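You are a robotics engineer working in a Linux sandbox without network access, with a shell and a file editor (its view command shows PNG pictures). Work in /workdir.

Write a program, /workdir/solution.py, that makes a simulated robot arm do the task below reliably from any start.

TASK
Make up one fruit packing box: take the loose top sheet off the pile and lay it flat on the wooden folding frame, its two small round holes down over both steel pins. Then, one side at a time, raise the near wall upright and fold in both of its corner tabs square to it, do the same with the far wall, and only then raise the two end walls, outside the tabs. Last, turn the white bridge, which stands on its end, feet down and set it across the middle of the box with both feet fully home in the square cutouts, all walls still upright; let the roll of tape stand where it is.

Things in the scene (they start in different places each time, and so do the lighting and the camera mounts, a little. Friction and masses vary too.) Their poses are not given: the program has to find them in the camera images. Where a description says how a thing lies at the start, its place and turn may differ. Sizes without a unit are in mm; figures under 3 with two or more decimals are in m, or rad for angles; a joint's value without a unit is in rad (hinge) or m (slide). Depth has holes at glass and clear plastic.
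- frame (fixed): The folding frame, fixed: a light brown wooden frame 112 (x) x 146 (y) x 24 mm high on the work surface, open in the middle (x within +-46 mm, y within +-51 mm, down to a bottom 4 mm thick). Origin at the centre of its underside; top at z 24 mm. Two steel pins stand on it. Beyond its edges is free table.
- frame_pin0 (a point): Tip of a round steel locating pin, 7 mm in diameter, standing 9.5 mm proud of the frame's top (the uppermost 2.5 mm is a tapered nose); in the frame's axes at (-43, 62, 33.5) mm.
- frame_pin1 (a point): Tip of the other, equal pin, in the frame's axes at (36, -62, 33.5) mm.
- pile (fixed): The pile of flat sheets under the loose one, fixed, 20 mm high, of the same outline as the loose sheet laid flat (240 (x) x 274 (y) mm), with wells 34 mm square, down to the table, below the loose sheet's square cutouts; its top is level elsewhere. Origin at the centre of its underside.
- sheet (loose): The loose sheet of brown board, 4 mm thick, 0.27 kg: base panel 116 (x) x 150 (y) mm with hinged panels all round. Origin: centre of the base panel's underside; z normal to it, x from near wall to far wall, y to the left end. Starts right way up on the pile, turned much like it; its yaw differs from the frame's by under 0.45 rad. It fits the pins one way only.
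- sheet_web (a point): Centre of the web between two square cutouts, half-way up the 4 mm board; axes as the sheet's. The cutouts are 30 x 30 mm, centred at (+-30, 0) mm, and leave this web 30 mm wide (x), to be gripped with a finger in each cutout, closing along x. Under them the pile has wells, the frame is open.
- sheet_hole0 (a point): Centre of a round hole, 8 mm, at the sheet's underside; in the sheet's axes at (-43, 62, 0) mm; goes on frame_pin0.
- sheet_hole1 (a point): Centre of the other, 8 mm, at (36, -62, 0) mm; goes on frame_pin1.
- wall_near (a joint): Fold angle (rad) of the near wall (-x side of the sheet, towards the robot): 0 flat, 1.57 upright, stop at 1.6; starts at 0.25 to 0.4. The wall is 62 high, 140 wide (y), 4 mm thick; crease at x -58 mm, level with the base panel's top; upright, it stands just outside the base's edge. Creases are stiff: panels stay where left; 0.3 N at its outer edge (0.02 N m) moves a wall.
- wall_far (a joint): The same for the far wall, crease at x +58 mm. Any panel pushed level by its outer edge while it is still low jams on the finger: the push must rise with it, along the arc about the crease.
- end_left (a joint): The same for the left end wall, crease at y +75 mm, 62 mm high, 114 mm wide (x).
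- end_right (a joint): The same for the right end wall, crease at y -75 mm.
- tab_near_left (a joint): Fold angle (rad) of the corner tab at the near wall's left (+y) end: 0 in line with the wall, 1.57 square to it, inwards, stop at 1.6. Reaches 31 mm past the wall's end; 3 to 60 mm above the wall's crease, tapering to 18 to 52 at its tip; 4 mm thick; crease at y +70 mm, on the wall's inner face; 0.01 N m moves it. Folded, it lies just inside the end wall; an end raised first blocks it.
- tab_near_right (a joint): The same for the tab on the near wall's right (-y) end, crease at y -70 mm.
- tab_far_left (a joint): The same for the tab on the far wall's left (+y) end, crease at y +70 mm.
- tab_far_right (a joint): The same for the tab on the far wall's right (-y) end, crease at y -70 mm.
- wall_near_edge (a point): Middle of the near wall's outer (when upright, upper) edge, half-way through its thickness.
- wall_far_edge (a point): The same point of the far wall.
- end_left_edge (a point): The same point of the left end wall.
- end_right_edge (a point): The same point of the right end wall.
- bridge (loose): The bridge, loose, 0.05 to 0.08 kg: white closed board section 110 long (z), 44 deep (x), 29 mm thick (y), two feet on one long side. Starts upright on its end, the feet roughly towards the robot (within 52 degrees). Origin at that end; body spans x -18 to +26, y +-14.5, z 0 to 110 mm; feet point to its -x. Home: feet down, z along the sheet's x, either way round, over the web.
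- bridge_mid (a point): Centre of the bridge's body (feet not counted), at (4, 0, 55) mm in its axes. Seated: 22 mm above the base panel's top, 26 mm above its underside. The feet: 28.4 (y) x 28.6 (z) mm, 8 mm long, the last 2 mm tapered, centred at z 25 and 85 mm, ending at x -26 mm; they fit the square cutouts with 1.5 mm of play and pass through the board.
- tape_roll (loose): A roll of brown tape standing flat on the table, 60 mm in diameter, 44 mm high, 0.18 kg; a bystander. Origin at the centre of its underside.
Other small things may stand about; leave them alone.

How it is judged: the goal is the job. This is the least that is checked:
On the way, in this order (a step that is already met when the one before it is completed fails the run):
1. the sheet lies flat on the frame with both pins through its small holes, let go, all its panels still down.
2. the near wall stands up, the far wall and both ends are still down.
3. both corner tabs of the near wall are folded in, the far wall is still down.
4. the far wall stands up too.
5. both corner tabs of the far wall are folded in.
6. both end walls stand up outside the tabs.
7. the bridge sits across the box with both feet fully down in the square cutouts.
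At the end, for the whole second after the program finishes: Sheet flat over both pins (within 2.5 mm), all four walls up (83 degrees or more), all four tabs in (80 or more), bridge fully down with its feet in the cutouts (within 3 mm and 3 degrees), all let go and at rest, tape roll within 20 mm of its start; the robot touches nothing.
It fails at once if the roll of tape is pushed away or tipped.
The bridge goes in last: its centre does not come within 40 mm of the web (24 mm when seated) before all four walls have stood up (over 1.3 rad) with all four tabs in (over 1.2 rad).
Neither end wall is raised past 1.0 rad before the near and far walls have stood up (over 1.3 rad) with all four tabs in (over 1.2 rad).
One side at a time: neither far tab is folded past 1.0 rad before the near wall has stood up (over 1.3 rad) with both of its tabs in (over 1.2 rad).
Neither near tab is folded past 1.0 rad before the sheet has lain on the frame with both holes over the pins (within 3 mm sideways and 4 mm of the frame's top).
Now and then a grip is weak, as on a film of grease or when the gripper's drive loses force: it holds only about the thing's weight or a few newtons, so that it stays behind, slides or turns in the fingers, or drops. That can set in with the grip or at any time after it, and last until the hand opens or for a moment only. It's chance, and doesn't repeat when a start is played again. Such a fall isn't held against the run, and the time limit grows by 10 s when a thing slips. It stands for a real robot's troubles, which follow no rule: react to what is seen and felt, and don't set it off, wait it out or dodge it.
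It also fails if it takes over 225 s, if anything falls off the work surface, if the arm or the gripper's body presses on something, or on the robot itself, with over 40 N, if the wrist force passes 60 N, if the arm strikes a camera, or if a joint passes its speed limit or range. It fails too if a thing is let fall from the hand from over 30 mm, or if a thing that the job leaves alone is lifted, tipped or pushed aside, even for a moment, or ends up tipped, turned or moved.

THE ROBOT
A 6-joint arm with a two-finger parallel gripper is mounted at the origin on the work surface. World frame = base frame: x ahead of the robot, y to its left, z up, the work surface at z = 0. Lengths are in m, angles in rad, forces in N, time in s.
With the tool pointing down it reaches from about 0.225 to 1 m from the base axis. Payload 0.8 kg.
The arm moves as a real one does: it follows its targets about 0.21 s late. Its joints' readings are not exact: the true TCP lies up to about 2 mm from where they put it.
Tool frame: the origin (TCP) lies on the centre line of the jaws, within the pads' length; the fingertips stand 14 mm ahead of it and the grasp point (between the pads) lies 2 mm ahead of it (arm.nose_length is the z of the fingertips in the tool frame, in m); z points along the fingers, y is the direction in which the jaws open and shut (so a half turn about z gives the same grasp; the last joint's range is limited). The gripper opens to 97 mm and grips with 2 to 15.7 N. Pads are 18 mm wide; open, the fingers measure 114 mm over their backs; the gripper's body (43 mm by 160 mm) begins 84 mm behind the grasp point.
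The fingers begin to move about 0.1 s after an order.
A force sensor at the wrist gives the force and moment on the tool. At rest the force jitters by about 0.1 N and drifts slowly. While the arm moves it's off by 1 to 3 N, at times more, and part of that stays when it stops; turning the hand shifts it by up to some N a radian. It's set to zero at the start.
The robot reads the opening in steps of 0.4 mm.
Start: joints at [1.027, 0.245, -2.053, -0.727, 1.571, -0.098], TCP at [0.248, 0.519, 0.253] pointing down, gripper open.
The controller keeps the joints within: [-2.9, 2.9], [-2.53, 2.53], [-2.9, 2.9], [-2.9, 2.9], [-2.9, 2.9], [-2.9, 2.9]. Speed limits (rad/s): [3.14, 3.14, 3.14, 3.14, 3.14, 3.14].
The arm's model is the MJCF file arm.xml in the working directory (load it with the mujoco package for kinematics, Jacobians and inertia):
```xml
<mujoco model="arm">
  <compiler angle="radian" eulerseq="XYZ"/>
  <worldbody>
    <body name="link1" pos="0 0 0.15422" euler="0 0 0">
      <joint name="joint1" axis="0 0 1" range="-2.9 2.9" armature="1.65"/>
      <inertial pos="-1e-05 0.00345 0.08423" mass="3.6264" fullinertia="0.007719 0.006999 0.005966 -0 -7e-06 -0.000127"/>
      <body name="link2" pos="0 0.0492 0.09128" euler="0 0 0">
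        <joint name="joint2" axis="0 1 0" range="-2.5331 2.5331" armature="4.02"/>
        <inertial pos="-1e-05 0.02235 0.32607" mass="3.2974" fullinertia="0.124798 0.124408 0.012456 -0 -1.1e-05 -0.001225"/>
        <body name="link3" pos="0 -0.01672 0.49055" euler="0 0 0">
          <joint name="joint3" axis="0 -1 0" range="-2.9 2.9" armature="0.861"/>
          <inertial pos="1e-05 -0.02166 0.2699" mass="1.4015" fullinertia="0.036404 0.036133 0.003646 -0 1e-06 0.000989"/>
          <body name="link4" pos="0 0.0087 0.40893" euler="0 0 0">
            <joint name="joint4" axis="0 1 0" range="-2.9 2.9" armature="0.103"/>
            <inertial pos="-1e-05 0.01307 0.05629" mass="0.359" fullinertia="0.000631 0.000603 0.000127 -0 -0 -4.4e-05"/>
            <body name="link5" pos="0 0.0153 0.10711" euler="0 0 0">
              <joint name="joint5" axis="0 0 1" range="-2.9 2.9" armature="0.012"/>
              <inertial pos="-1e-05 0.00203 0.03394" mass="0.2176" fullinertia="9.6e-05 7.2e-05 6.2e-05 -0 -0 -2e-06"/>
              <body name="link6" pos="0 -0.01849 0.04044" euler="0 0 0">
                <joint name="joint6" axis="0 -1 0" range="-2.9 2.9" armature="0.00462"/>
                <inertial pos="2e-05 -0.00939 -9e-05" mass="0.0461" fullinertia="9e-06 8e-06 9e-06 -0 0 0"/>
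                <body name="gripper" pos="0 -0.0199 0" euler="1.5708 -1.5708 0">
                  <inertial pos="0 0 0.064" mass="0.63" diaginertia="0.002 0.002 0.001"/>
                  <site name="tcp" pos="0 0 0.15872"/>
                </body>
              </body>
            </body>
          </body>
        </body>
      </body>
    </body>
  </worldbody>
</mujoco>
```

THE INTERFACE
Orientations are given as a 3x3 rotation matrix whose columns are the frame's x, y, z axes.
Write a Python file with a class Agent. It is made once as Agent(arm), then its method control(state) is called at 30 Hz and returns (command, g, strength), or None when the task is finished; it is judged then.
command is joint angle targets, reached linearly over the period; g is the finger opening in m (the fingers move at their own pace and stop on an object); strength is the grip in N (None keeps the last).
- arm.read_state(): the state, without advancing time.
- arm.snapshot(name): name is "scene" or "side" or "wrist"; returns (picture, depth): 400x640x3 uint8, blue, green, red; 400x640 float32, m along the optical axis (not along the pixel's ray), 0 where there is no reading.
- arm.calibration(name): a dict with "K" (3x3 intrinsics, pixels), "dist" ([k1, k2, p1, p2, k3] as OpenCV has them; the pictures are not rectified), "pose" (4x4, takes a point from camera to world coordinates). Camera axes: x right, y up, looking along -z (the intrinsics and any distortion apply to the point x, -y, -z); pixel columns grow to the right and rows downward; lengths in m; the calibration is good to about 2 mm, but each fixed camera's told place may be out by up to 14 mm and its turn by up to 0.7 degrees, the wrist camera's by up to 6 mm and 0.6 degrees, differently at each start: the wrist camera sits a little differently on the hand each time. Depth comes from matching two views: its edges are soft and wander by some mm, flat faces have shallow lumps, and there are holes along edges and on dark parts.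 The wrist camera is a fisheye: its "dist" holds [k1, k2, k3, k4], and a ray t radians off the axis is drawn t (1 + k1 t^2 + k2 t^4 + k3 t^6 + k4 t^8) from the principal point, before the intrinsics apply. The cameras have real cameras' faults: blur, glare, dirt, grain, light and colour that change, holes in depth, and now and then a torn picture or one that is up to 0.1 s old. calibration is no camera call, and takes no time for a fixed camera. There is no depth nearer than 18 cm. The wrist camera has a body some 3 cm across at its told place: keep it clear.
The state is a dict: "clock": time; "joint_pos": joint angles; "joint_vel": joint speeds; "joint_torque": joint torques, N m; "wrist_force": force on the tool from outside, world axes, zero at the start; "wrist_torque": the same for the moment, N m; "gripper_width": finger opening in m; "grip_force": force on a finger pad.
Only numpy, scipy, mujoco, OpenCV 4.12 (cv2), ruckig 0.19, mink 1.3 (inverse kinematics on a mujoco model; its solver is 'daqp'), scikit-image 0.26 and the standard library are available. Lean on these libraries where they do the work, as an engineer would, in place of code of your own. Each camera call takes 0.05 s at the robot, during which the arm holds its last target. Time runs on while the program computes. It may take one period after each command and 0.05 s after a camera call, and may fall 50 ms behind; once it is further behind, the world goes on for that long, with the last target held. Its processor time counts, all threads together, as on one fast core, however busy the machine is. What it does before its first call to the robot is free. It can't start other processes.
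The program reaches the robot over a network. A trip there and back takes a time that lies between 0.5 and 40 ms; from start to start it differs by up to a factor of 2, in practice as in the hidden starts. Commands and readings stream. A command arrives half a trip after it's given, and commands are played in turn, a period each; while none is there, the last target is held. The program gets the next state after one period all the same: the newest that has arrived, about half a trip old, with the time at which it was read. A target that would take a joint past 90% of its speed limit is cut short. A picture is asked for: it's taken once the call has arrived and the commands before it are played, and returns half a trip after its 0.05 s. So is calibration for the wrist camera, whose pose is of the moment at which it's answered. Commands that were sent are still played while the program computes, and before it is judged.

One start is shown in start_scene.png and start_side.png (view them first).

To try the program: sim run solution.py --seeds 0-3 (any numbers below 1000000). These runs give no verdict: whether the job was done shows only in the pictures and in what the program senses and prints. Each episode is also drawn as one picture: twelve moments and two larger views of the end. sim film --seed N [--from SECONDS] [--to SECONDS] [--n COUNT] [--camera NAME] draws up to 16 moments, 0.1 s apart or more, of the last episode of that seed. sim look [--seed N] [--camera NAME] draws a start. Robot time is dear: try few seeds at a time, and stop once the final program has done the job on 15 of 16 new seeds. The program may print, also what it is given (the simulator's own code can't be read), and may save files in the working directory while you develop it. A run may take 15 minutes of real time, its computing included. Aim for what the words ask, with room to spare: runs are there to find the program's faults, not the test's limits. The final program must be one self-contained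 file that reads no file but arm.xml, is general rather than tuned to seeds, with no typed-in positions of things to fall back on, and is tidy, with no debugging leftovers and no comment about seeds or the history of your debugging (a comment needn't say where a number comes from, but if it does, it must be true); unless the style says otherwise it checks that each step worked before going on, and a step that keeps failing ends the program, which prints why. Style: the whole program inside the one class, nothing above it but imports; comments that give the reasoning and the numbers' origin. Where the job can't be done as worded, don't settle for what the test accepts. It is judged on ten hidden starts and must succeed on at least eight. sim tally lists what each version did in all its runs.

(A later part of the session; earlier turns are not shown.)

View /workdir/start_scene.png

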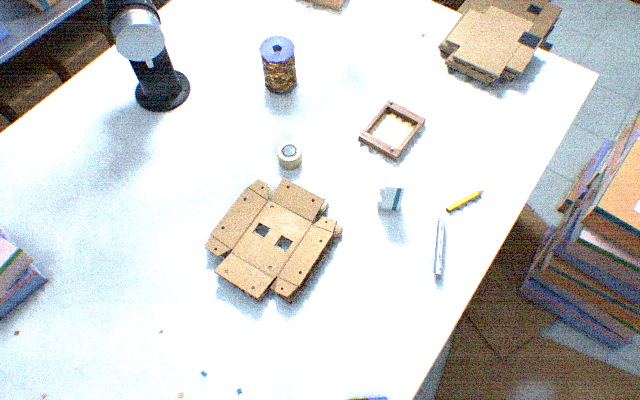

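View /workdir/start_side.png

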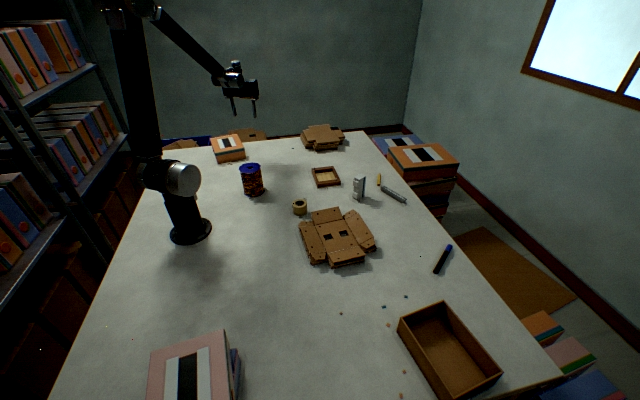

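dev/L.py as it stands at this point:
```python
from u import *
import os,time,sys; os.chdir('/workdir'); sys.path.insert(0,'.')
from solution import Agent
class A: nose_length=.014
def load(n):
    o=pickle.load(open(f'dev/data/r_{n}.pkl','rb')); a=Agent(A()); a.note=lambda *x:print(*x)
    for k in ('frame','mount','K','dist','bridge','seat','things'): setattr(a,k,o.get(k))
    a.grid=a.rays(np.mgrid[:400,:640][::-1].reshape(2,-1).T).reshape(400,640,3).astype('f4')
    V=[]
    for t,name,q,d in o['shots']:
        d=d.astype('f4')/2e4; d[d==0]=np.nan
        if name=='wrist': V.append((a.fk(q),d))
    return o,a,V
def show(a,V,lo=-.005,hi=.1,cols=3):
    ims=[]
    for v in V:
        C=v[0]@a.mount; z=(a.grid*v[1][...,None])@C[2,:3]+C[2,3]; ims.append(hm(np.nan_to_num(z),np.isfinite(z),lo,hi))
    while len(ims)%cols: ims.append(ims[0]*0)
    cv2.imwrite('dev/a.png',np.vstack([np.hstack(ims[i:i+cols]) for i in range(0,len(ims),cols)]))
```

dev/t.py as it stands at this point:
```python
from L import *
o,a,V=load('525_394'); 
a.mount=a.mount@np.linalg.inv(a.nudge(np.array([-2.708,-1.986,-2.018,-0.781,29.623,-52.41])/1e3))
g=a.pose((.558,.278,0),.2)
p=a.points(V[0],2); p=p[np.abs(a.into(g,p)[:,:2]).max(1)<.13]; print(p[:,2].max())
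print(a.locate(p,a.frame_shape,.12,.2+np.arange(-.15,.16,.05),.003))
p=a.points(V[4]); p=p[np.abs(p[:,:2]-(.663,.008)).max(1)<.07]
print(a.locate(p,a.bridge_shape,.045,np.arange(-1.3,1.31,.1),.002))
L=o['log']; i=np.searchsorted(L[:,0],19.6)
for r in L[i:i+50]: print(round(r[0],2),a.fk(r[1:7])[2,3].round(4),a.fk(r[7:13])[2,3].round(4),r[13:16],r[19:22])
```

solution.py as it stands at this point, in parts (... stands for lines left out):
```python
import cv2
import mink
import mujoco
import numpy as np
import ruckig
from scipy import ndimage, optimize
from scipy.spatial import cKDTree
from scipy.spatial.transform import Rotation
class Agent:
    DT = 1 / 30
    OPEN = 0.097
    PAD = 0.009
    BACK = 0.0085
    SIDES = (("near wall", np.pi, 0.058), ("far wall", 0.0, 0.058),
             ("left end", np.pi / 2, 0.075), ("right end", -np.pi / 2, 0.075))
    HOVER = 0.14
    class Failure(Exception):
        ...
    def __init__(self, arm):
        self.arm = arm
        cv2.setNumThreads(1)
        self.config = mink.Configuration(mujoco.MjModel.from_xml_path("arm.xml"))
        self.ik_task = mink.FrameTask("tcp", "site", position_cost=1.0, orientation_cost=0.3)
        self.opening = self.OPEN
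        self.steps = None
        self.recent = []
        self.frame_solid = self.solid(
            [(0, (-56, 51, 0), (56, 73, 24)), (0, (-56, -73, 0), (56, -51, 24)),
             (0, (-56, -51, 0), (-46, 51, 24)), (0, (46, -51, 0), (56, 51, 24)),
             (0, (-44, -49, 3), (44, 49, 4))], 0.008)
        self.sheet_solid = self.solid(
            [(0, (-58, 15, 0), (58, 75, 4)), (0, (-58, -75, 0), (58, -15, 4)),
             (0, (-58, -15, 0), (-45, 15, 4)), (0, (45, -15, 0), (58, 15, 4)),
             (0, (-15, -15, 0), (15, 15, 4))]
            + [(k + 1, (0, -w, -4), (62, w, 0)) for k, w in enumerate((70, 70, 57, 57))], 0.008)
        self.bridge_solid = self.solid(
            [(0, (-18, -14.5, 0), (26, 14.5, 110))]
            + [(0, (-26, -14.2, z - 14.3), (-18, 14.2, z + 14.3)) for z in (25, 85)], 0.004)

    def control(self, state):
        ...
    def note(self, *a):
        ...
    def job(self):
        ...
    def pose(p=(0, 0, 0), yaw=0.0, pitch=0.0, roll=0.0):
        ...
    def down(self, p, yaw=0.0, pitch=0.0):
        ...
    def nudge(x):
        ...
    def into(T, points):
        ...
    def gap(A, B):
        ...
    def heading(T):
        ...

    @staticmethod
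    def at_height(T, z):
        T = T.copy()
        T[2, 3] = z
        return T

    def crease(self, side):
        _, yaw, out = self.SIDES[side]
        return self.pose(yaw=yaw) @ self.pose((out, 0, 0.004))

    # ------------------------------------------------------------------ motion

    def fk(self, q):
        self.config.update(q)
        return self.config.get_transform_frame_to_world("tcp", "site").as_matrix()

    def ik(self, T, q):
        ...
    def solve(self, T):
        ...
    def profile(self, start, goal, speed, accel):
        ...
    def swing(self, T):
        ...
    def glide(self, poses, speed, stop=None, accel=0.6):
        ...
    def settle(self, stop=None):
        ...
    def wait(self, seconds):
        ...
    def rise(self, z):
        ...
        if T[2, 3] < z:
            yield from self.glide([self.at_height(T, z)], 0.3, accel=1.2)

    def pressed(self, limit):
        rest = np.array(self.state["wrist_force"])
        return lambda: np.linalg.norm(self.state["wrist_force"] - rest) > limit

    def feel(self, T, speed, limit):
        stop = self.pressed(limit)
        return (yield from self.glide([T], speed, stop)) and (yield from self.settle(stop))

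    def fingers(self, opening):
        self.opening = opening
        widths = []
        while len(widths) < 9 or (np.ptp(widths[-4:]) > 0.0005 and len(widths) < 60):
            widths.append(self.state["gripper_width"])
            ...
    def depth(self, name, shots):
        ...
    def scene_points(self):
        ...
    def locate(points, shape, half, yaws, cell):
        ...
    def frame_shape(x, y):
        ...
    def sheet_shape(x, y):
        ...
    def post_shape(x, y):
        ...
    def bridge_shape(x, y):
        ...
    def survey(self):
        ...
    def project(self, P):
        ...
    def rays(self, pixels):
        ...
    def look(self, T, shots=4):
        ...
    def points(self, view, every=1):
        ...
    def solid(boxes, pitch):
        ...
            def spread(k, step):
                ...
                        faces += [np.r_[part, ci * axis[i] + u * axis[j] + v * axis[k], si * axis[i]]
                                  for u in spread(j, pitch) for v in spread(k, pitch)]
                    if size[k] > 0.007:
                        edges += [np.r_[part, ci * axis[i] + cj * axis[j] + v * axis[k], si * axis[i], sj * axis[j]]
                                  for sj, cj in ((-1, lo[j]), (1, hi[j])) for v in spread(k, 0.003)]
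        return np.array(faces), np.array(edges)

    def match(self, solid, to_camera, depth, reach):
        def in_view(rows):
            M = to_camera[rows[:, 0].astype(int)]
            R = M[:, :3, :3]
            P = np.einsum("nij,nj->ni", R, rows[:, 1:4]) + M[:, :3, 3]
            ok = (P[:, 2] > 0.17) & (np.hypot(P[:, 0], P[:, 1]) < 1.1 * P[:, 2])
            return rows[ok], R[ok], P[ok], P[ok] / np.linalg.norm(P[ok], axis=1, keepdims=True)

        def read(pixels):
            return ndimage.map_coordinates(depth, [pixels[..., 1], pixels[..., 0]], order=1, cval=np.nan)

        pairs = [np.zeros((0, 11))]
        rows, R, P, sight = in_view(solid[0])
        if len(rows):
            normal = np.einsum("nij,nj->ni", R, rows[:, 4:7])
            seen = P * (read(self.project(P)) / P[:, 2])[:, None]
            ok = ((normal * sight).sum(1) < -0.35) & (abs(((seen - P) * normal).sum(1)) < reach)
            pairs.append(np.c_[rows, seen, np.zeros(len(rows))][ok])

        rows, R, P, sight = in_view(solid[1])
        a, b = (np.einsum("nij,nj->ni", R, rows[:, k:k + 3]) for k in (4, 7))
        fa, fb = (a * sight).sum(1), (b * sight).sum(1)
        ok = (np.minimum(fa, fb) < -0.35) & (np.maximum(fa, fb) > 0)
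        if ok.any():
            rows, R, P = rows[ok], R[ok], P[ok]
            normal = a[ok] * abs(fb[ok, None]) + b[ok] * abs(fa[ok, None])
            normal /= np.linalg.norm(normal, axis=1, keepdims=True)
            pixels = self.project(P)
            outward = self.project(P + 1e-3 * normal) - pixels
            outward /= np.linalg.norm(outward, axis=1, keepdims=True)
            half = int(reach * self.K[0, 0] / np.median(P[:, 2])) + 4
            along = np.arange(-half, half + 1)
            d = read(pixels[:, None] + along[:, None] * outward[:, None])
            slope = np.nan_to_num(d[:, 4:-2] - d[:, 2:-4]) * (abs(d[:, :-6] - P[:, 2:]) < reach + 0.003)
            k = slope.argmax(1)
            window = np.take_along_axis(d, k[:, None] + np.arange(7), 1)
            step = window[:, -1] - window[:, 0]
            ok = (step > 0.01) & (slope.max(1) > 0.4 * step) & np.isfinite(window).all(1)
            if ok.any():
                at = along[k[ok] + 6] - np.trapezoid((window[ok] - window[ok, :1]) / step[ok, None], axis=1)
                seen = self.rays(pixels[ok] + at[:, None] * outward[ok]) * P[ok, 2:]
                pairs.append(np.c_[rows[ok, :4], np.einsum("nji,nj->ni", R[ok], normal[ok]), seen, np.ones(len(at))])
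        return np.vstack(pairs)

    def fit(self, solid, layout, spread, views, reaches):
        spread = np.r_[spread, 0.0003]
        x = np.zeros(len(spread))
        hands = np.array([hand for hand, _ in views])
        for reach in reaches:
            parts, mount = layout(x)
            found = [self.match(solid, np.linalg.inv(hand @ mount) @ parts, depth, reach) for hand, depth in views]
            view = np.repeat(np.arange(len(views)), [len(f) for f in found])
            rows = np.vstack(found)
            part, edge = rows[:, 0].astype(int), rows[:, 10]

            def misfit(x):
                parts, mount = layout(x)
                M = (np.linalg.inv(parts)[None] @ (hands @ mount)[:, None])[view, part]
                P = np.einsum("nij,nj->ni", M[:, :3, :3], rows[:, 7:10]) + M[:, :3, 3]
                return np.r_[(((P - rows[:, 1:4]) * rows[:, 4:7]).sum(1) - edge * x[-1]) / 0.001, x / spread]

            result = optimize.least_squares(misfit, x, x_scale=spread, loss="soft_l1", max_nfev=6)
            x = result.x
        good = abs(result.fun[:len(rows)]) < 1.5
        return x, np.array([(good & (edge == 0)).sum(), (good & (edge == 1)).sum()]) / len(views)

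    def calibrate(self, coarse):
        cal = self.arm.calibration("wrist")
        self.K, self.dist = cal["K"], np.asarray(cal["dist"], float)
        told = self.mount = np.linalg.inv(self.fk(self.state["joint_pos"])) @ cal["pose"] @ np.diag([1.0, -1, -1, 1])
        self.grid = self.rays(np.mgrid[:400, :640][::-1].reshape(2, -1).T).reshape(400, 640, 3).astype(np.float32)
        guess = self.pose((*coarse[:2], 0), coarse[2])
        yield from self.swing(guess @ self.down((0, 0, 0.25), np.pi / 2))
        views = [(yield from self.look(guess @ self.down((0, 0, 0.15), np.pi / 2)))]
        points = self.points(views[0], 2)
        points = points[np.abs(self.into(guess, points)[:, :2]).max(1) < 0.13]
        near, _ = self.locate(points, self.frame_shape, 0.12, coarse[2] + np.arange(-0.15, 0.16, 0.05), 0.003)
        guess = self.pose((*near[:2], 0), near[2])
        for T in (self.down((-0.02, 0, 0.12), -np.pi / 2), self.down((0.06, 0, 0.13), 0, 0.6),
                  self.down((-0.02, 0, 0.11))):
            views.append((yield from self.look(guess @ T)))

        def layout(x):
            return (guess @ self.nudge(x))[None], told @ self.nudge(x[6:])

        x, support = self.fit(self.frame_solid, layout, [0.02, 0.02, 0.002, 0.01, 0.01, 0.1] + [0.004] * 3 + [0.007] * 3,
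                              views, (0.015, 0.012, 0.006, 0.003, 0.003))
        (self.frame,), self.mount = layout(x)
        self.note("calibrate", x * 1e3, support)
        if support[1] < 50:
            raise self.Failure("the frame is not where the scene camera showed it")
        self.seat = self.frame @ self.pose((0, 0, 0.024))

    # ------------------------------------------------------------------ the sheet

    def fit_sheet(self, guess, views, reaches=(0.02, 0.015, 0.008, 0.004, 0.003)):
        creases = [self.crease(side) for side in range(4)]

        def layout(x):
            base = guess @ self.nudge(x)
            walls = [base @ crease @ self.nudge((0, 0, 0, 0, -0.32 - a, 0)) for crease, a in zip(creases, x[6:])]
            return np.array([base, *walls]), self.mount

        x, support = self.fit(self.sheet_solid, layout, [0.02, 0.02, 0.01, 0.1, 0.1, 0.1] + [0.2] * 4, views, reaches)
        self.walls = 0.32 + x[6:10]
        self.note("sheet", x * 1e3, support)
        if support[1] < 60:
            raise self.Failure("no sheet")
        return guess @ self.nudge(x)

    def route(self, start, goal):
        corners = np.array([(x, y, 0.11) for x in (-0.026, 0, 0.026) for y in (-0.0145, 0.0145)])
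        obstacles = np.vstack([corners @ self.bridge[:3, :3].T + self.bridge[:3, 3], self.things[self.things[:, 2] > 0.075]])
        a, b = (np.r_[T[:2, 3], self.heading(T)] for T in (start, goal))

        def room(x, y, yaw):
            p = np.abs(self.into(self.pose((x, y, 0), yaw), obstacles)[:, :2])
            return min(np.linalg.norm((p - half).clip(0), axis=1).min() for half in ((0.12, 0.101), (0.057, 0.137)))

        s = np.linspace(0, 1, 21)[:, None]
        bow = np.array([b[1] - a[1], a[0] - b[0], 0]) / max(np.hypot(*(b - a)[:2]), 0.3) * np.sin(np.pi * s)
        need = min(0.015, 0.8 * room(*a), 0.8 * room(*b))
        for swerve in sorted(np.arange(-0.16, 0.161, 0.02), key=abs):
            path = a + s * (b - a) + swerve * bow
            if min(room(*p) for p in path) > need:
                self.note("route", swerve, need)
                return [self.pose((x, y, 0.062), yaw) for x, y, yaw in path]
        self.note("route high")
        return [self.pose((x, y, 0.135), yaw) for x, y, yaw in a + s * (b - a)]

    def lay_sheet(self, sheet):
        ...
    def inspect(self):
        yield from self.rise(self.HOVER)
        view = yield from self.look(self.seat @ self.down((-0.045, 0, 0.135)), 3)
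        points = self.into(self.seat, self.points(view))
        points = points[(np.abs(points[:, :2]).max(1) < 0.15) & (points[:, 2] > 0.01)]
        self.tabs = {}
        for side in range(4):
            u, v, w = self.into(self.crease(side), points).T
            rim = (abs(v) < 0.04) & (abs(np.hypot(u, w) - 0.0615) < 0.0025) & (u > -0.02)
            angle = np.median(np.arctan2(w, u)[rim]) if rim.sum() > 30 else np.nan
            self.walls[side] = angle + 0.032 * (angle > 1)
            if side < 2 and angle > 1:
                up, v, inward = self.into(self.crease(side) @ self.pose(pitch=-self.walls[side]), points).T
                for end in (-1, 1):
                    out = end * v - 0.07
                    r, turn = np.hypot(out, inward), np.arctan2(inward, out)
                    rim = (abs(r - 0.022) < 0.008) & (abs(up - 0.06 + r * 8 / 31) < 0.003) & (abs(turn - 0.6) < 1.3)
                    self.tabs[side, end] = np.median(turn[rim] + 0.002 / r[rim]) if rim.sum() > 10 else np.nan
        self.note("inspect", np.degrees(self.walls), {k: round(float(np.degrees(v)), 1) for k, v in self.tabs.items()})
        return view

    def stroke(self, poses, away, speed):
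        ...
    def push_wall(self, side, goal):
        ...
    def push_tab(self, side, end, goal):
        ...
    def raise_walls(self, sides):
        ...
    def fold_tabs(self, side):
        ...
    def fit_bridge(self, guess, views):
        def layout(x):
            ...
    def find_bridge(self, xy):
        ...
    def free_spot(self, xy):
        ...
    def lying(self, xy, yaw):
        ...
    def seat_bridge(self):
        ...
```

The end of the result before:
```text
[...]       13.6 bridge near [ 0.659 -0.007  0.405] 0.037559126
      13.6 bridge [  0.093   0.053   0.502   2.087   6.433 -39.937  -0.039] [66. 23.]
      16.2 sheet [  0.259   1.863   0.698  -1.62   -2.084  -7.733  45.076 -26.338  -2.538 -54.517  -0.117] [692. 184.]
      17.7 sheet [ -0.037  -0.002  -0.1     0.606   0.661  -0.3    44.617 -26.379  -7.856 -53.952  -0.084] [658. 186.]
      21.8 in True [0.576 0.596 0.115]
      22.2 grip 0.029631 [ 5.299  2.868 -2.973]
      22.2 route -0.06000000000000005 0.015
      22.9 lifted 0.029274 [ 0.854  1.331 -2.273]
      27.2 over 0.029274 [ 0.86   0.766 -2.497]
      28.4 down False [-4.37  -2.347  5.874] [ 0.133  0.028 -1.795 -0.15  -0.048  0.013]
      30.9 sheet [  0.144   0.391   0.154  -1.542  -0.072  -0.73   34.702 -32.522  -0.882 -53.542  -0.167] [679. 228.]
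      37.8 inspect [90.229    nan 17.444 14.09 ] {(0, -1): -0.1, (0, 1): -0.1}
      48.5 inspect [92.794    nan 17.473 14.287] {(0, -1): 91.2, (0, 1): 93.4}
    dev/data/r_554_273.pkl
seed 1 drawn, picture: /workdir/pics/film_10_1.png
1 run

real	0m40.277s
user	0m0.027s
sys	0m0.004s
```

```bash
cd /workdir/dev; cat >> L.py <<'E'
def trace(o,a,t0,t1,k=1):
    L=o['log']; Si=np.linalg.inv(a.frame)
    for r in L[(L[:,0]>t0)&(L[:,0]<t1)][::k]: print(f'{r[0]:.2f}',((Si@a.fk(r[1:7]))[:3,3]*1e3).round(1),r[13:16].round(1),r[16:19].round(2),(r[19]*1e3).round(1),r[20].round(1))
def plot(o,a,t0=0,t1=999):
    L=o['log']; L=L[(L[:,0]>t0)&(L[:,0]<t1)]; W=1900; im=np.full((900,W,3),255,'u1'); x=(L[:,0]-L[0,0])/(L[-1,0]-L[0,0])*(W-1)
    def c(y,y0,s,col): cv2.polylines(im,[np.c_[x,y0-y*s].astype('i4')],0,col)
    for t in range(int(L[0,0]),int(L[-1,0])+1):
        X=int((t-L[0,0])/(L[-1,0]-L[0,0])*(W-1)); cv2.line(im,(X,0),(X,900),(235,)*3)
        if t%2==0: cv2.putText(im,str(t),(X,12),0,.35,(0,0,0))
    for v in range(-15,16,5): c(0*x+v,300,15,(220,)*3)
    for i,col in enumerate(((0,0,255),(0,160,0),(255,0,0))): c(L[:,13+i],300,15,col)
    c(np.array([a.fk(r[1:7])[2,3] for r in L]),890,1500,(0,0,0)); c(L[:,19],890,1500,(255,0,255)); c(L[:,20],890,5,(0,160,255))
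    cv2.imwrite('dev/b.png',im)
E
cat > t.py <<'E'
from L import *
o,a,V=load('554_273'); show(a,V[2:11],-.005,.11); plot(o,a,17); trace(o,a,27.3,29.2)
E
python t.py
```

View /workdir/dev/a.png

View /workdir/dev/b.png

```text
27.33 [ 0.7  0.2 38.4] [ 0.7  0.8 -2.6] [ 0.   -0.   -0.02] 29.3 15.7
27.37 [ 0.7  0.2 38.4] [ 0.6  0.9 -2.5] [ 0.01 -0.01 -0.02] 29.3 15.7
27.40 [ 0.7  0.3 38.4] [ 0.8  1.1 -2.6] [ 0.01 -0.   -0.01] 29.3 15.7
27.43 [ 0.7  0.3 38.3] [ 0.6  1.  -2.7] [ 0.    0.   -0.01] 29.3 15.7
27.47 [ 0.7  0.3 38.2] [ 0.5  0.9 -2.8] [ 0.   -0.01 -0.01] 29.3 15.7
27.50 [ 0.7  0.3 38. ] [ 0.5  0.8 -2.4] [ 0.    0.   -0.01] 29.3 15.7
27.53 [ 0.7  0.3 37.7] [ 0.8  0.8 -2.4] [ 0. -0.  0.] 29.3 15.7
27.57 [ 0.7  0.3 37.3] [ 0.6  1.  -2.6] [ 0.    0.   -0.01] 29.3 15.7
27.60 [ 0.7  0.3 36.9] [ 1.   1.  -2.5] [ 0.   -0.   -0.01] 29.3 15.7
27.63 [ 0.6  0.3 36.4] [ 0.8  0.9 -2.8] [ 0.01  0.   -0.01] 29.3 15.7
27.67 [ 0.6  0.2 36. ] [ 0.9  0.7 -2.2] [ 0.01  0.   -0.  ] 29.3 15.7
27.70 [ 0.6  0.2 35.5] [ 0.9  0.8 -2.4] [ 0.01  0.   -0.02] 29.3 15.7
27.73 [ 0.5  0.2 34.9] [ 0.6  0.9 -2.8] [ 0.01 -0.01 -0.01] 29.3 15.7
27.77 [ 0.5  0.2 34.4] [ 0.5  1.  -2.6] [ 0.   -0.01 -0.01] 29.3 15.7
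27.80 [ 0.5  0.3 33.9] [ 0.3  0.7 -2.6] [ 0.01 -0.01 -0.01] 29.3 15.7
27.83 [ 0.4  0.3 33.4] [ 0.8  1.1 -2.2] [ 0.01 -0.   -0.01] 29.3 15.7
27.87 [ 0.4  0.3 32.9] [ 0.3  1.1 -2.8] [ 0.01 -0.   -0.02] 29.3 15.7
27.90 [ 0.4  0.3 32.4] [ 0.8  0.8 -2.7] [-0.02  0.   -0.01] 29.3 15.7
27.93 [ 0.4  0.3 31.9] [ 0.6  0.5 -1.8] [-0.09  0.05  0.  ] 29.3 15.7
27.97 [ 0.4  0.2 31.5] [ 0.4  0.3 -1.9] [-0.13  0.04 -0.01] 29.3 15.7
28.00 [ 0.4  0.2 31. ] [ 0.6 -0.4 -1.8] [-0.17  0.05  0.  ] 29.3 15.7
28.03 [ 0.3  0.2 30.4] [ 0.7 -0.  -1.8] [-0.22  0.05  0.01] 29.3 15.7
28.07 [ 0.3  0.2 29.9] [ 0.8 -0.5 -1.8] [-0.24  0.05  0.01] 29.3 15.7
28.10 [ 0.3  0.2 29.4] [ 1.  -0.2 -1.5] [-0.25  0.04  0.01] 29.3 15.7
28.13 [ 0.2  0.1 28.9] [ 1.1 -0.1 -1.5] [-0.25  0.04  0.02] 29.3 15.7
28.17 [ 0.2  0.1 28.4] [ 0.6 -0.  -1.9] [-0.24  0.03  0.01] 29.3 15.7
28.20 [ 0.2  0.1 27.9] [ 0.7 -0.  -2. ] [-0.23  0.02  0.02] 29.3 15.7
28.23 [ 0.2  0.1 27.4] [ 1.  -0.4 -2. ] [-0.21  0.02  0.01] 29.3 15.7
28.27 [ 0.1  0.1 26.8] [ 0.7 -0.5 -2. ] [-0.18  0.    0.01] 29.3 15.7
28.30 [ 0.1  0.1 26.3] [ 1.  -0.3 -2.2] [-0.17 -0.    0.02] 29.3 15.7
28.33 [ 0.   0.1 25.8] [ 1.4 -0.3 -2.2] [-0.15 -0.02  0.02] 29.3 15.7
28.37 [ 0.1  0.1 25.4] [-0.1 -0.7 -0.2] [-0.2   0.08  0.01] 29.3 15.7
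28.40 [ 0.1  0.1 25.2] [-1.  -0.9  1.1] [-0.25  0.17  0.01] 29.3 15.7
28.43 [ 0.1  0.2 25.1] [-4.4 -2.3  5.9] [-0.51  0.78  0.01] 29.3 15.7
28.47 [ 0.2  0.2 25.1] [-3.6 -2.   5.2] [-0.47  0.7   0.  ] 29.3 15.7
28.50 [ 0.2  0.2 25.1] [-4.3 -2.2  6. ] [-0.51  0.8   0.01] 29.3 15.7
28.53 [ 0.2  0.2 25.1] [-4.8 -2.4  6.3] [-0.54  0.87  0.01] 29.3 15.7
28.57 [ 0.2  0.1 25.1] [-4.8 -2.5  6. ] [-0.53  0.86  0.  ] 29.3 15.7
28.60 [ 0.3  0.3 25.1] [1.1 0.9 0. ] [ 0.03 -0.02 -0.01] 31.1 0.0
28.63 [ 0.3  0.3 25.1] [1.  0.8 0. ] [ 0.01 -0.03 -0.02] 34.3 0.0
28.67 [ 0.3  0.3 25.1] [1.  0.9 0.1] [ 0.02 -0.02 -0.01] 38.6 0.0
28.70 [ 0.2  0.3 25.1] [ 0.7  0.8 -0.3] [ 0.   -0.01 -0.01] 41.8 0.0
28.73 [ 0.3  0.3 25.1] [0.8 1.  0.1] [ 0.01 -0.01 -0.02] 43.6 0.0
28.77 [ 0.3  0.3 25.1] [0.9 0.9 0.1] [ 0.01 -0.   -0.  ] 44.3 0.0
28.80 [ 0.3  0.3 25.1] [0.8 1.  0.1] [ 0.   -0.   -0.01] 44.6 0.0
28.83 [ 0.3  0.3 25.1] [ 0.9  1.  -0. ] [-0.   -0.   -0.01] 45.0 0.0
28.87 [ 0.3  0.3 25.1] [0.9 0.8 0. ] [ 0.01  0.   -0.02] 45.0 0.0
28.90 [ 0.2  0.3 25. ] [0.9 0.9 0.2] [ 0.   -0.01 -0.01] 45.0 0.0
28.93 [ 0.1  0.2 24.9] [0.7 0.9 0. ] [ 0.   -0.   -0.01] 45.0 0.0
28.97 [ 0.   0.2 24.9] [ 0.8  0.8 -0.1] [ 0.01  0.01 -0.02] 45.0 0.0
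29.00 [-0.1  0.2 24.8] [1.  1.1 0.1] [ 0.01 -0.   -0.01] 45.0 0.0
29.03 [-0.1  0.2 24.8] [1.  1.  0.2] [ 0.   -0.   -0.01] 45.0 0.0
29.07 [-0.1  0.2 24.8] [ 1.   1.1 -0.1] [ 0.01 -0.01 -0.02] 45.0 0.0
29.10 [-0.2  0.2 24.8] [ 0.9  1.1 -0.2] [ 0.01 -0.01 -0.01] 45.0 0.0
29.13 [-0.3  0.2 24.7] [0.9 1.  0.1] [-0.   -0.01 -0.01] 45.0 0.0
29.17 [-0.6  0.1 24.5] [0.8 1.4 0.1] [ 0.01 -0.01 -0.  ] 45.0 0.0
```

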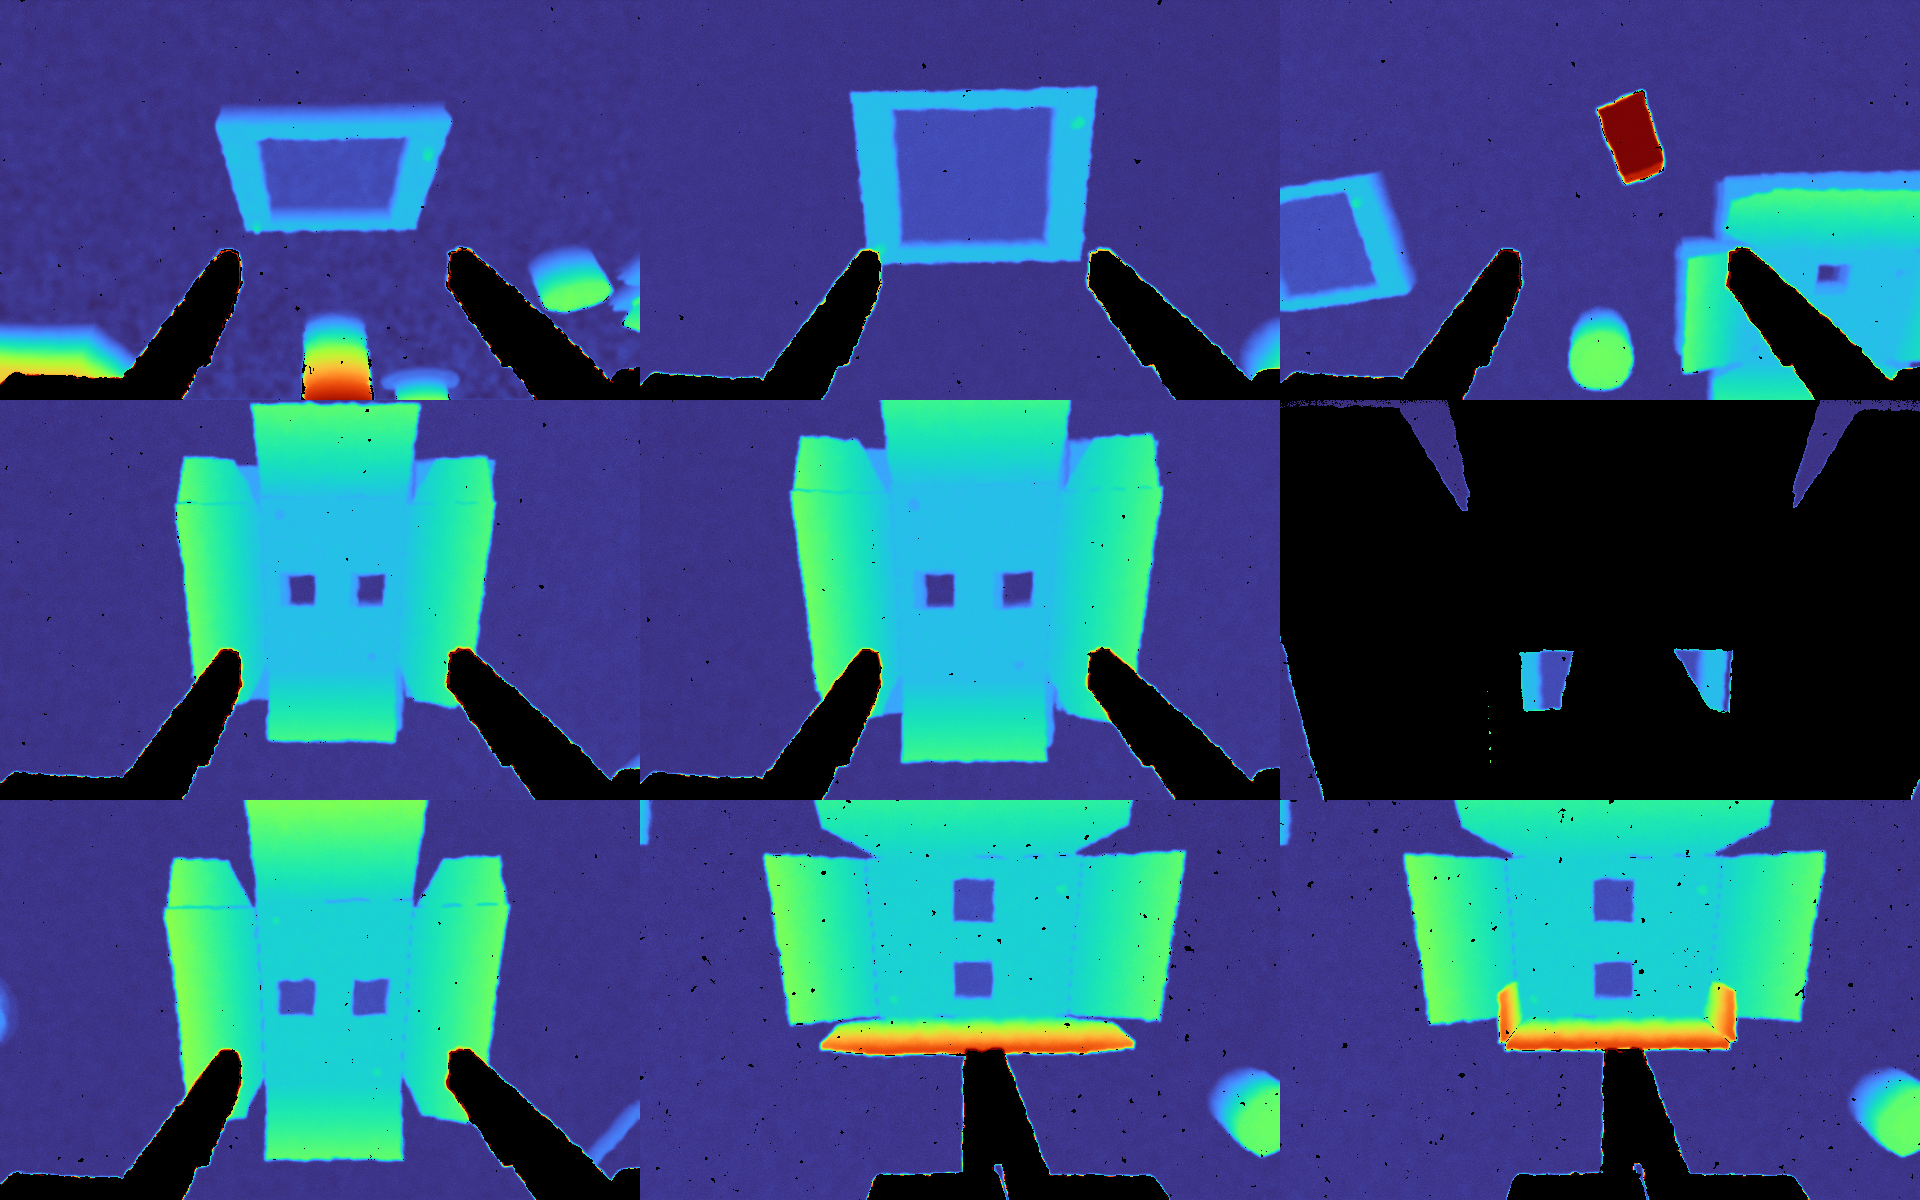

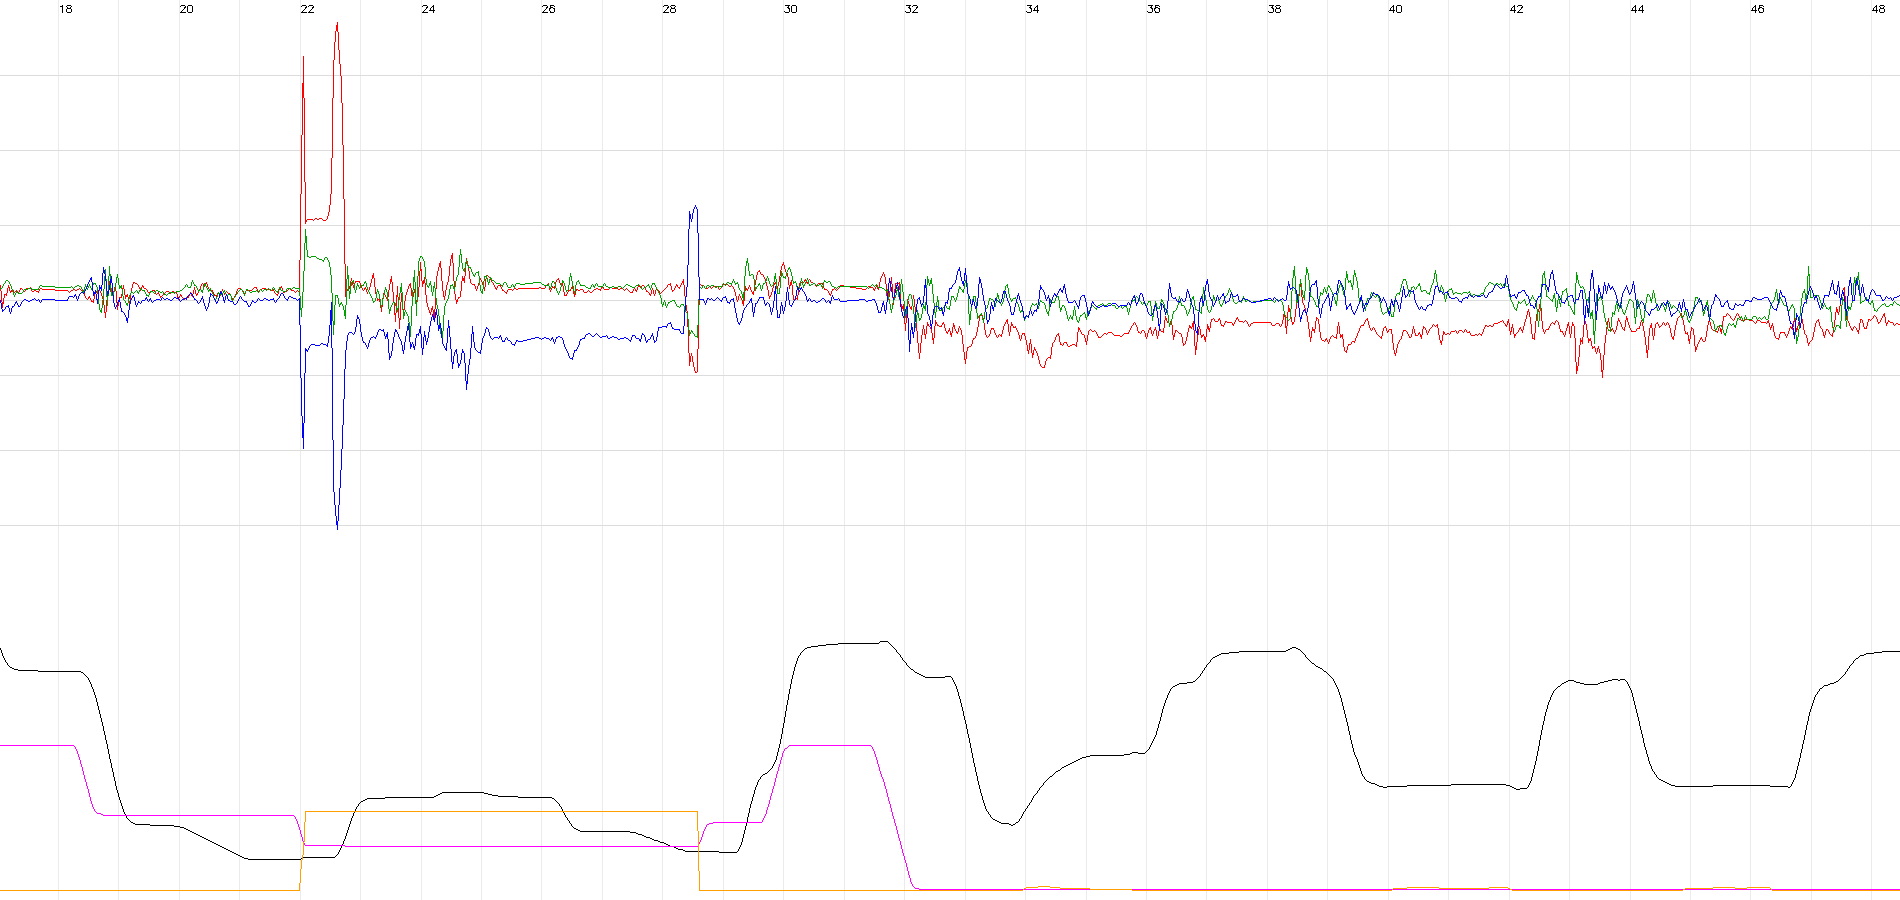

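```bash
cd /workdir/dev; cat > t.py <<'E'
from L import *
o,a,V=load('554_273'); trace(o,a,21.7,23.0)
L=o['log']
for r in L[(L[:,0]>25)&(L[:,0]<29.5)][::3]: print(round(r[0],2),((r[1:7]-r[7:13])*1e3).round(2))
E
python t.py
```

```text
21.72 [-133.7 -457.6   20.8] [0.5 0.5 0.3] [-0.   -0.01 -0.  ] 50.0 0.0
21.75 [-133.6 -457.6   20.9] [0.6 0.6 0.1] [ 0.   -0.01 -0.01] 50.0 0.0
21.78 [-133.5 -457.7   20.9] [ 0.6  0.7 -0. ] [ 0.01 -0.01 -0.01] 50.0 0.0
21.82 [-133.5 -457.7   20.9] [0.8 0.8 0.2] [ 0.   -0.01 -0.01] 50.0 0.0
21.85 [-133.5 -457.7   20.9] [0.7 0.7 0.2] [ 0.    0.   -0.01] 50.0 0.0
21.88 [-133.5 -457.7   20.9] [0.6 0.8 0.1] [ 0.   -0.01  0.  ] 50.0 0.0
21.92 [-133.4 -457.7   20.9] [0.5 0.8 0.1] [ 0.01 -0.   -0.01] 48.2 0.0
21.95 [-133.4 -457.8   20.9] [ 0.6  0.8 -0. ] [-0.01 -0.   -0.01] 45.0 0.0
21.98 [-133.4 -457.8   20.9] [0.5 0.8 0.1] [ 0.01 -0.   -0.01] 40.7 0.0
22.02 [-133.1 -457.7   21. ] [ 9.2 -1.1 -7. ] [-0.34 -1.8   0.01] 36.4 5.5
22.05 [-130.9 -457.9   21.7] [16.2  1.  -9.9] [ 0.25 -2.57  0.11] 31.8 7.5
22.08 [-129.7 -458.2   22. ] [ 5.1  4.7 -3.2] [ 0.71 -0.8   0.07] 29.6 15.7
22.12 [-129.7 -458.3   22. ] [ 5.4  2.9 -3.5] [ 0.38 -0.87  0.06] 29.6 15.7
22.15 [-129.7 -458.3   22. ] [ 5.3  2.8 -3.1] [ 0.39 -0.87  0.06] 29.6 15.7
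22.18 [-129.7 -458.3   22. ] [ 5.4  2.9 -3. ] [ 0.38 -0.87  0.07] 29.6 15.7
22.22 [-129.7 -458.3   21.9] [ 5.3  2.9 -3. ] [ 0.38 -0.86  0.06] 29.6 15.7
22.25 [-129.7 -458.3   22. ] [ 5.4  2.9 -3.1] [ 0.38 -0.87  0.06] 29.6 15.7
22.28 [-129.7 -458.3   21.9] [ 5.4  2.8 -3. ] [ 0.38 -0.87  0.06] 29.6 15.7
22.32 [-129.7 -458.3   22. ] [ 5.4  2.7 -3. ] [ 0.38 -0.87  0.06] 29.6 15.7
22.35 [-129.7 -458.3   22. ] [ 5.4  2.7 -2.9] [ 0.38 -0.87  0.06] 29.6 15.7
22.38 [-129.7 -458.3   22. ] [ 5.3  2.6 -3. ] [ 0.39 -0.87  0.06] 29.6 15.7
22.42 [-129.7 -458.3   22. ] [ 5.3  2.9 -3. ] [ 0.38 -0.87  0.06] 29.6 15.7
22.45 [-129.7 -458.3   22. ] [ 5.4  2.8 -3.1] [ 0.37 -0.88  0.06] 29.6 15.7
22.48 [-129.7 -458.3   21.9] [ 5.9  2.5 -2.1] [ 0.33 -0.96  0.06] 29.6 15.7
22.52 [-129.7 -458.3   21.9] [ 7.5  1.5 -0.2] [ 0.14 -1.32  0.05] 29.6 15.7
22.55 [-129.8 -458.2   22.1] [ 15.4  -2.3 -12.3] [-0.54 -2.6   0.03] 29.6 15.7
22.58 [-129.8 -458.    22.6] [ 17.8   0.3 -14.1] [-0.15 -2.82  0.06] 29.6 15.7
22.62 [-129.9 -457.8   23.9] [ 18.5   0.3 -15.3] [ 0.02 -3.06  0.07] 29.6 15.7
22.65 [-129.8 -457.8   26. ] [ 16.1  -0.5 -13.2] [-0.02 -2.83  0.06] 29.6 15.7
22.68 [-129.8 -457.8   28.8] [ 14.6  -0.2 -10.7] [ 0.04 -2.37  0.04] 29.6 15.7
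22.72 [-130.  -457.9   32.1] [ 8.9 -0.4 -7.6] [ 0.06 -1.49  0.01] 29.6 15.7
22.75 [-131.  -458.6   35.5] [ 0.2 -1.2 -3.6] [-0.15  0.14 -0.01] 29.3 15.7
22.78 [-130.9 -458.6   39.4] [ 0.7  2.3 -2.4] [ 0.13 -0.03 -0.01] 29.3 15.7
22.82 [-130.7 -458.9   43.4] [ 0.8  0.1 -2.2] [-0.06  0.01 -0.01] 29.3 15.7
22.85 [-130.6 -458.9   47.3] [ 1.4  1.2 -2.2] [-0.01 -0.01 -0.01] 29.3 15.7
22.88 [-130.7 -458.8   50.8] [ 0.9  1.3 -2.3] [ 0.03 -0.02 -0.01] 29.3 15.7
22.92 [-130.9 -458.7   53.7] [ 1.3  0.5 -2.1] [-0.02  0.   -0.01] 29.3 15.7
22.95 [-131.1 -458.5   56.1] [ 1.2  1.1 -1. ] [ 0. -0. -0.] 29.3 15.7
22.98 [-131.3 -458.3   57.9] [ 1.2  0.8 -1.3] [ 0.02 -0.02 -0.01] 29.3 15.7
25.02 [-10.63 -16.79 -32.14 -17.83   0.11  -8.81]
25.12 [ -3.97  -8.94 -15.14  -8.14   0.11  -3.68]
25.22 [-1.6  -4.41 -7.36 -3.53  0.09 -1.42]
25.32 [-0.93 -2.17 -3.92 -1.58  0.09 -0.49]
25.42 [-0.64 -1.11 -2.14 -0.76  0.06 -0.16]
25.52 [-0.49 -0.57 -1.19 -0.36  0.08 -0.03]
25.62 [-0.32 -0.26 -0.66 -0.2   0.04  0.  ]
25.97 [-0.03 -2.13  0.03  2.28  0.05  0.04]
26.07 [  0.05 -14.65   0.65  15.82  -0.17   0.09]
26.17 [  0.19 -32.48   1.22  36.23  -0.46   0.2 ]
26.27 [  0.27 -38.74   1.28  41.89  -0.67   0.27]
26.37 [  0.27 -27.18   1.25  29.44  -0.73   0.28]
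26.47 [  0.26 -12.31   1.24  15.37  -0.72   0.27]
26.57 [ 0.27 -3.85  1.25  6.88 -0.73  0.28]
26.67 [ 0.27 -1.16  1.28  2.83 -0.74  0.28]
26.77 [ 0.27 -0.68  1.28  1.14 -0.75  0.28]
26.87 [ 0.26 -0.58  1.28  0.48 -0.73  0.28]
26.97 [ 0.28 -0.39  1.29  0.21 -0.74  0.29]
27.07 [ 0.31 -0.26  1.27  0.12 -0.73  0.23]
27.17 [ 0.26 -0.13  1.28  0.05 -0.73  0.28]
27.27 [ 0.27 -0.71  1.28  0.64 -0.72  0.28]
27.37 [ 0.28 -3.82  1.17  3.67 -0.37  0.28]
27.47 [ 0.29 -6.59  1.04  6.13 -0.26  0.27]
27.57 [ 0.29 -7.98  0.92  7.4  -0.26  0.28]
27.67 [ 0.24 -8.38  0.79  7.97 -0.25  0.3 ]
27.77 [ 0.24 -8.47  0.63  8.18 -0.25  0.26]
27.87 [ 0.27 -8.51  0.47  8.23  0.15  0.26]
27.97 [ 0.25 -8.67  0.3   8.2  -0.02  0.27]
28.07 [ 0.21 -8.77  0.07  8.34 -0.16  0.24]
28.17 [ 0.2  -8.68 -0.11  8.14 -0.19  0.23]
28.27 [ 0.2  -6.01 -0.15  5.53 -0.15  0.23]
28.37 [ 0.2  -2.97 -0.15  2.44 -0.13  0.24]
28.47 [ 0.01  1.76 -0.06 -2.83 -0.06 -0.01]
28.57 [-0.    1.84 -0.11 -3.12 -0.07 -0.01]
28.67 [ 0.05  1.95  0.13 -3.27  0.4   0.01]
28.77 [ 0.01  1.96  0.08 -3.24  0.42  0.01]
28.87 [ 0.03  1.97  0.08 -3.26  0.38  0.03]
28.97 [ 0.05  3.26  0.15 -3.21  0.39  0.03]
29.07 [  0.03  20.77   0.97 -19.15   0.42   0.01]
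29.17 [  0.03  59.52   1.47 -55.09   0.37   0.02]
29.27 [  0.02  89.91   0.04 -82.31   0.4    0.01]
29.37 [  0.    79.65  -1.18 -74.97   0.39   0.03]
29.47 [  0.05  45.53  -1.27 -45.15   0.39   0.01]
```

```bash
cd /workdir; python - <<'E'
s=open('solution.py').read()
def rep(a,b,n=1):
    global s
    assert s.count(a)>=1,a
    s=s.replace(a,b)
rep("def match(self, solid, to_camera, depth, reach):","def match(self, solid, to_camera, depth, reach, held):")
rep("ok = (P[:, 2] > 0.17) & (np.hypot","ok = (P[:, 2] > 0.05) & (np.hypot")
rep("        if len(rows):\n","        if len(rows) and not held:\n")
rep("""            slope = np.nan_to_num(""","""            if held:
                d = P[:, 2:] + 0.05 * d
            slope = np.nan_to_num(""")
rep("def fit(self, solid, layout, spread, views, reaches):","def fit(self, solid, layout, spread, views, reaches, held=False):")
rep("@ parts, depth, reach) for hand, depth in views]","@ parts, depth, reach, held)\n                     for hand, depth in views]")
rep("""    def calibrate(self""","""    def in_hand(self, solid, parts, grip):
        clear = np.isfinite(self.depth("wrist", 3)).astype(np.float32)
        clear = cv2.GaussianBlur(cv2.medianBlur(clear, 5), (0, 0), 1.0)
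        held = np.linalg.inv(grip)

        def layout(x):
            return self.nudge((x[0], x[1], x[2], 0, x[3], x[4])) @ held @ parts, self.mount

        x, support = self.fit(solid, layout, [0.004, 0.0002, 0.003, 0.05, 0.002], [(np.eye(4), clear)],
                              (0.01, 0.006, 0.003, 0.002), held=True)
        self.note("in hand", x * 1e3, support)
        return np.linalg.inv(layout(x)[0][0])

    def calibrate(self""")
rep("""    def fit_sheet(self, guess, views, reaches=(0.02, 0.015, 0.008, 0.004, 0.003)):
        creases = [self.crease(side) for side in range(4)]

        def layout(x):
            base = guess @ self.nudge(x)
            walls = [base @ crease @ self.nudge((0, 0, 0, 0, -0.32 - a, 0)) for crease, a in zip(creases, x[6:])]
            return np.array([base, *walls]), self.mount
""","""    def panels(self, angles):
        return np.array([np.eye(4)] + [c @ self.nudge((0, 0, 0, 0, -a, 0)) for c, a in zip(self.creases, angles)])

    def fit_sheet(self, guess, views, reaches=(0.02, 0.015, 0.008, 0.004, 0.003)):
        def layout(x):
            return guess @ self.nudge(x) @ self.panels(0.32 + x[6:10]), self.mount
""")
rep("""    def crease(self, side):
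        _, yaw, out = self.SIDES[side]
        return self.pose(yaw=yaw) @ self.pose((out, 0, 0.004))

""","")
rep("self.crease(side)","self.creases[side]")
rep("        self.frame_solid = ","        self.creases = [self.pose(yaw=yaw) @ self.pose((out, 0, 0.004)) for _, yaw, out in self.SIDES]\n        self.frame_solid = ")
rep("""    def route(self""","""    def web_grip(self, sheet, view):
        eye = self.into(sheet, (view[0] @ self.mount)[:3, 3])
        P = self.into(sheet, self.points(view))
        deep = P[P[:, 2] < -0.008]
        x, y, _ = (eye + (deep - eye) * (eye[2] / (eye[2] - deep[:, 2:]))).T
        wells = [(abs(x - 0.03 * s) < 0.017) & (abs(y) < 0.017) for s in (-1, 1)]
        if min(w.sum() for w in wells) < 200:
            return None
        middle = np.mean(np.percentile(y[wells[0] | wells[1]], (2, 98)))
        ledge = np.percentile(x[wells[0]], 98) + np.percentile(x[wells[1]], 2)
        self.note("wells", ledge * 1e3, middle * 1e3, np.percentile(x[wells[0]], (2, 98)) * 1e3, np.percentile(x[wells[1]], (2, 98)) * 1e3, np.percentile(y[wells[0] | wells[1]], (2, 98)) * 1e3)
        return ledge + np.clip(ledge, -0.0018, 0.0018), middle

    def route(self""")
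rep("""    def feel(self, T, speed, limit):
        stop = self.pressed(limit)
        return (yield from self.glide([T], speed, stop)) and (yield from self.settle(stop))
""","""    def lower(self, T, speed, limit):
        start = self.fk(self.q)[2, 3]
        aim = T.copy()

        def steer(z):
            miss = T[:2, 3] - self.fk(self.state["joint_pos"])[:2, 3]
            aim[:2, 3] += 0.06 * miss.clip(-0.001, 0.001)
            self.q = self.ik(self.at_height(aim, z), self.q)
            return np.linalg.norm(miss)

        yield from self.settle()
        for _ in range(24):
            if steer(start) < 0.00025:
                break
            yield
        stop = self.pressed(limit)
        heights = self.profile([start], [T[2, 3]], [speed], [0.3])
        for (z,) in heights + heights[-1:] * 12:
            steer(z)
            yield
            if stop():
                self.q = self.recent[0]
                break
        return self.fk(self.recent[-1])[2, 3] - T[2, 3]
""")
rep("self.walls[side] = angle + 0.032 * (angle > 1)","if angle == angle:\n                self.walls[side] = angle + 0.025 * (angle > 1)")
open('solution.py','w').write(s)
E
cd dev; cat > t.py <<'E'
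from L import *
o,a,V=load('554_273')
g=a.pose((.4935,-.2015,.02))
S=a.fit_sheet(g,V[5:6]); S=a.fit_sheet(S,V[6:7])
print(a.web_grip(S,V[5]),a.web_grip(S,V[6]))
a.depth=lambda *x:V[7][1]
t=time.time();a.in_hand(a.sheet_solid,a.panels(a.walls),a.down((0,0,0),np.pi/2));print(time.time()-t)
a.in_hand(a.sheet_solid,a.panels(a.walls),a.down((0,0.003,-.003),np.pi/2,.1))
E
python t.py
```

```text
sheet [  1.0339   1.5682   0.7329  -1.595   -2.1115  -7.7417  45.0099 -26.3287  -2.5057 -54.4159  -0.1202] [691. 185.]
sheet [ -0.0812  -0.0304  -0.0156   0.5322   0.5315  -0.2764  44.641  -26.268   -7.7692 -53.9278  -0.0923] [658. 186.]
wells 6.893633680230004 -0.37618443285837144 [-36.9221 -15.4746] [22.3682 44.2681] [-13.2232  12.4708]
wells 7.027218832832784 -0.051557359580640255 [-36.6442 -15.4936] [22.5208 44.2741] [-12.6016  12.4985]
(np.float64(0.008693633680230003), np.float64(-0.00037618443285837144)) (np.float64(0.008827218832832783), np.float64(-5.1557359580640255e-05))
in hand [ 0.599  -0.0791  1.5711  8.0332  0.2917  0.0629] [ 0. 67.]
0.01843857765197754
in hand [  3.6273  -0.083    4.5286 -90.8217   0.2871   0.0455] [ 0. 67.]
```

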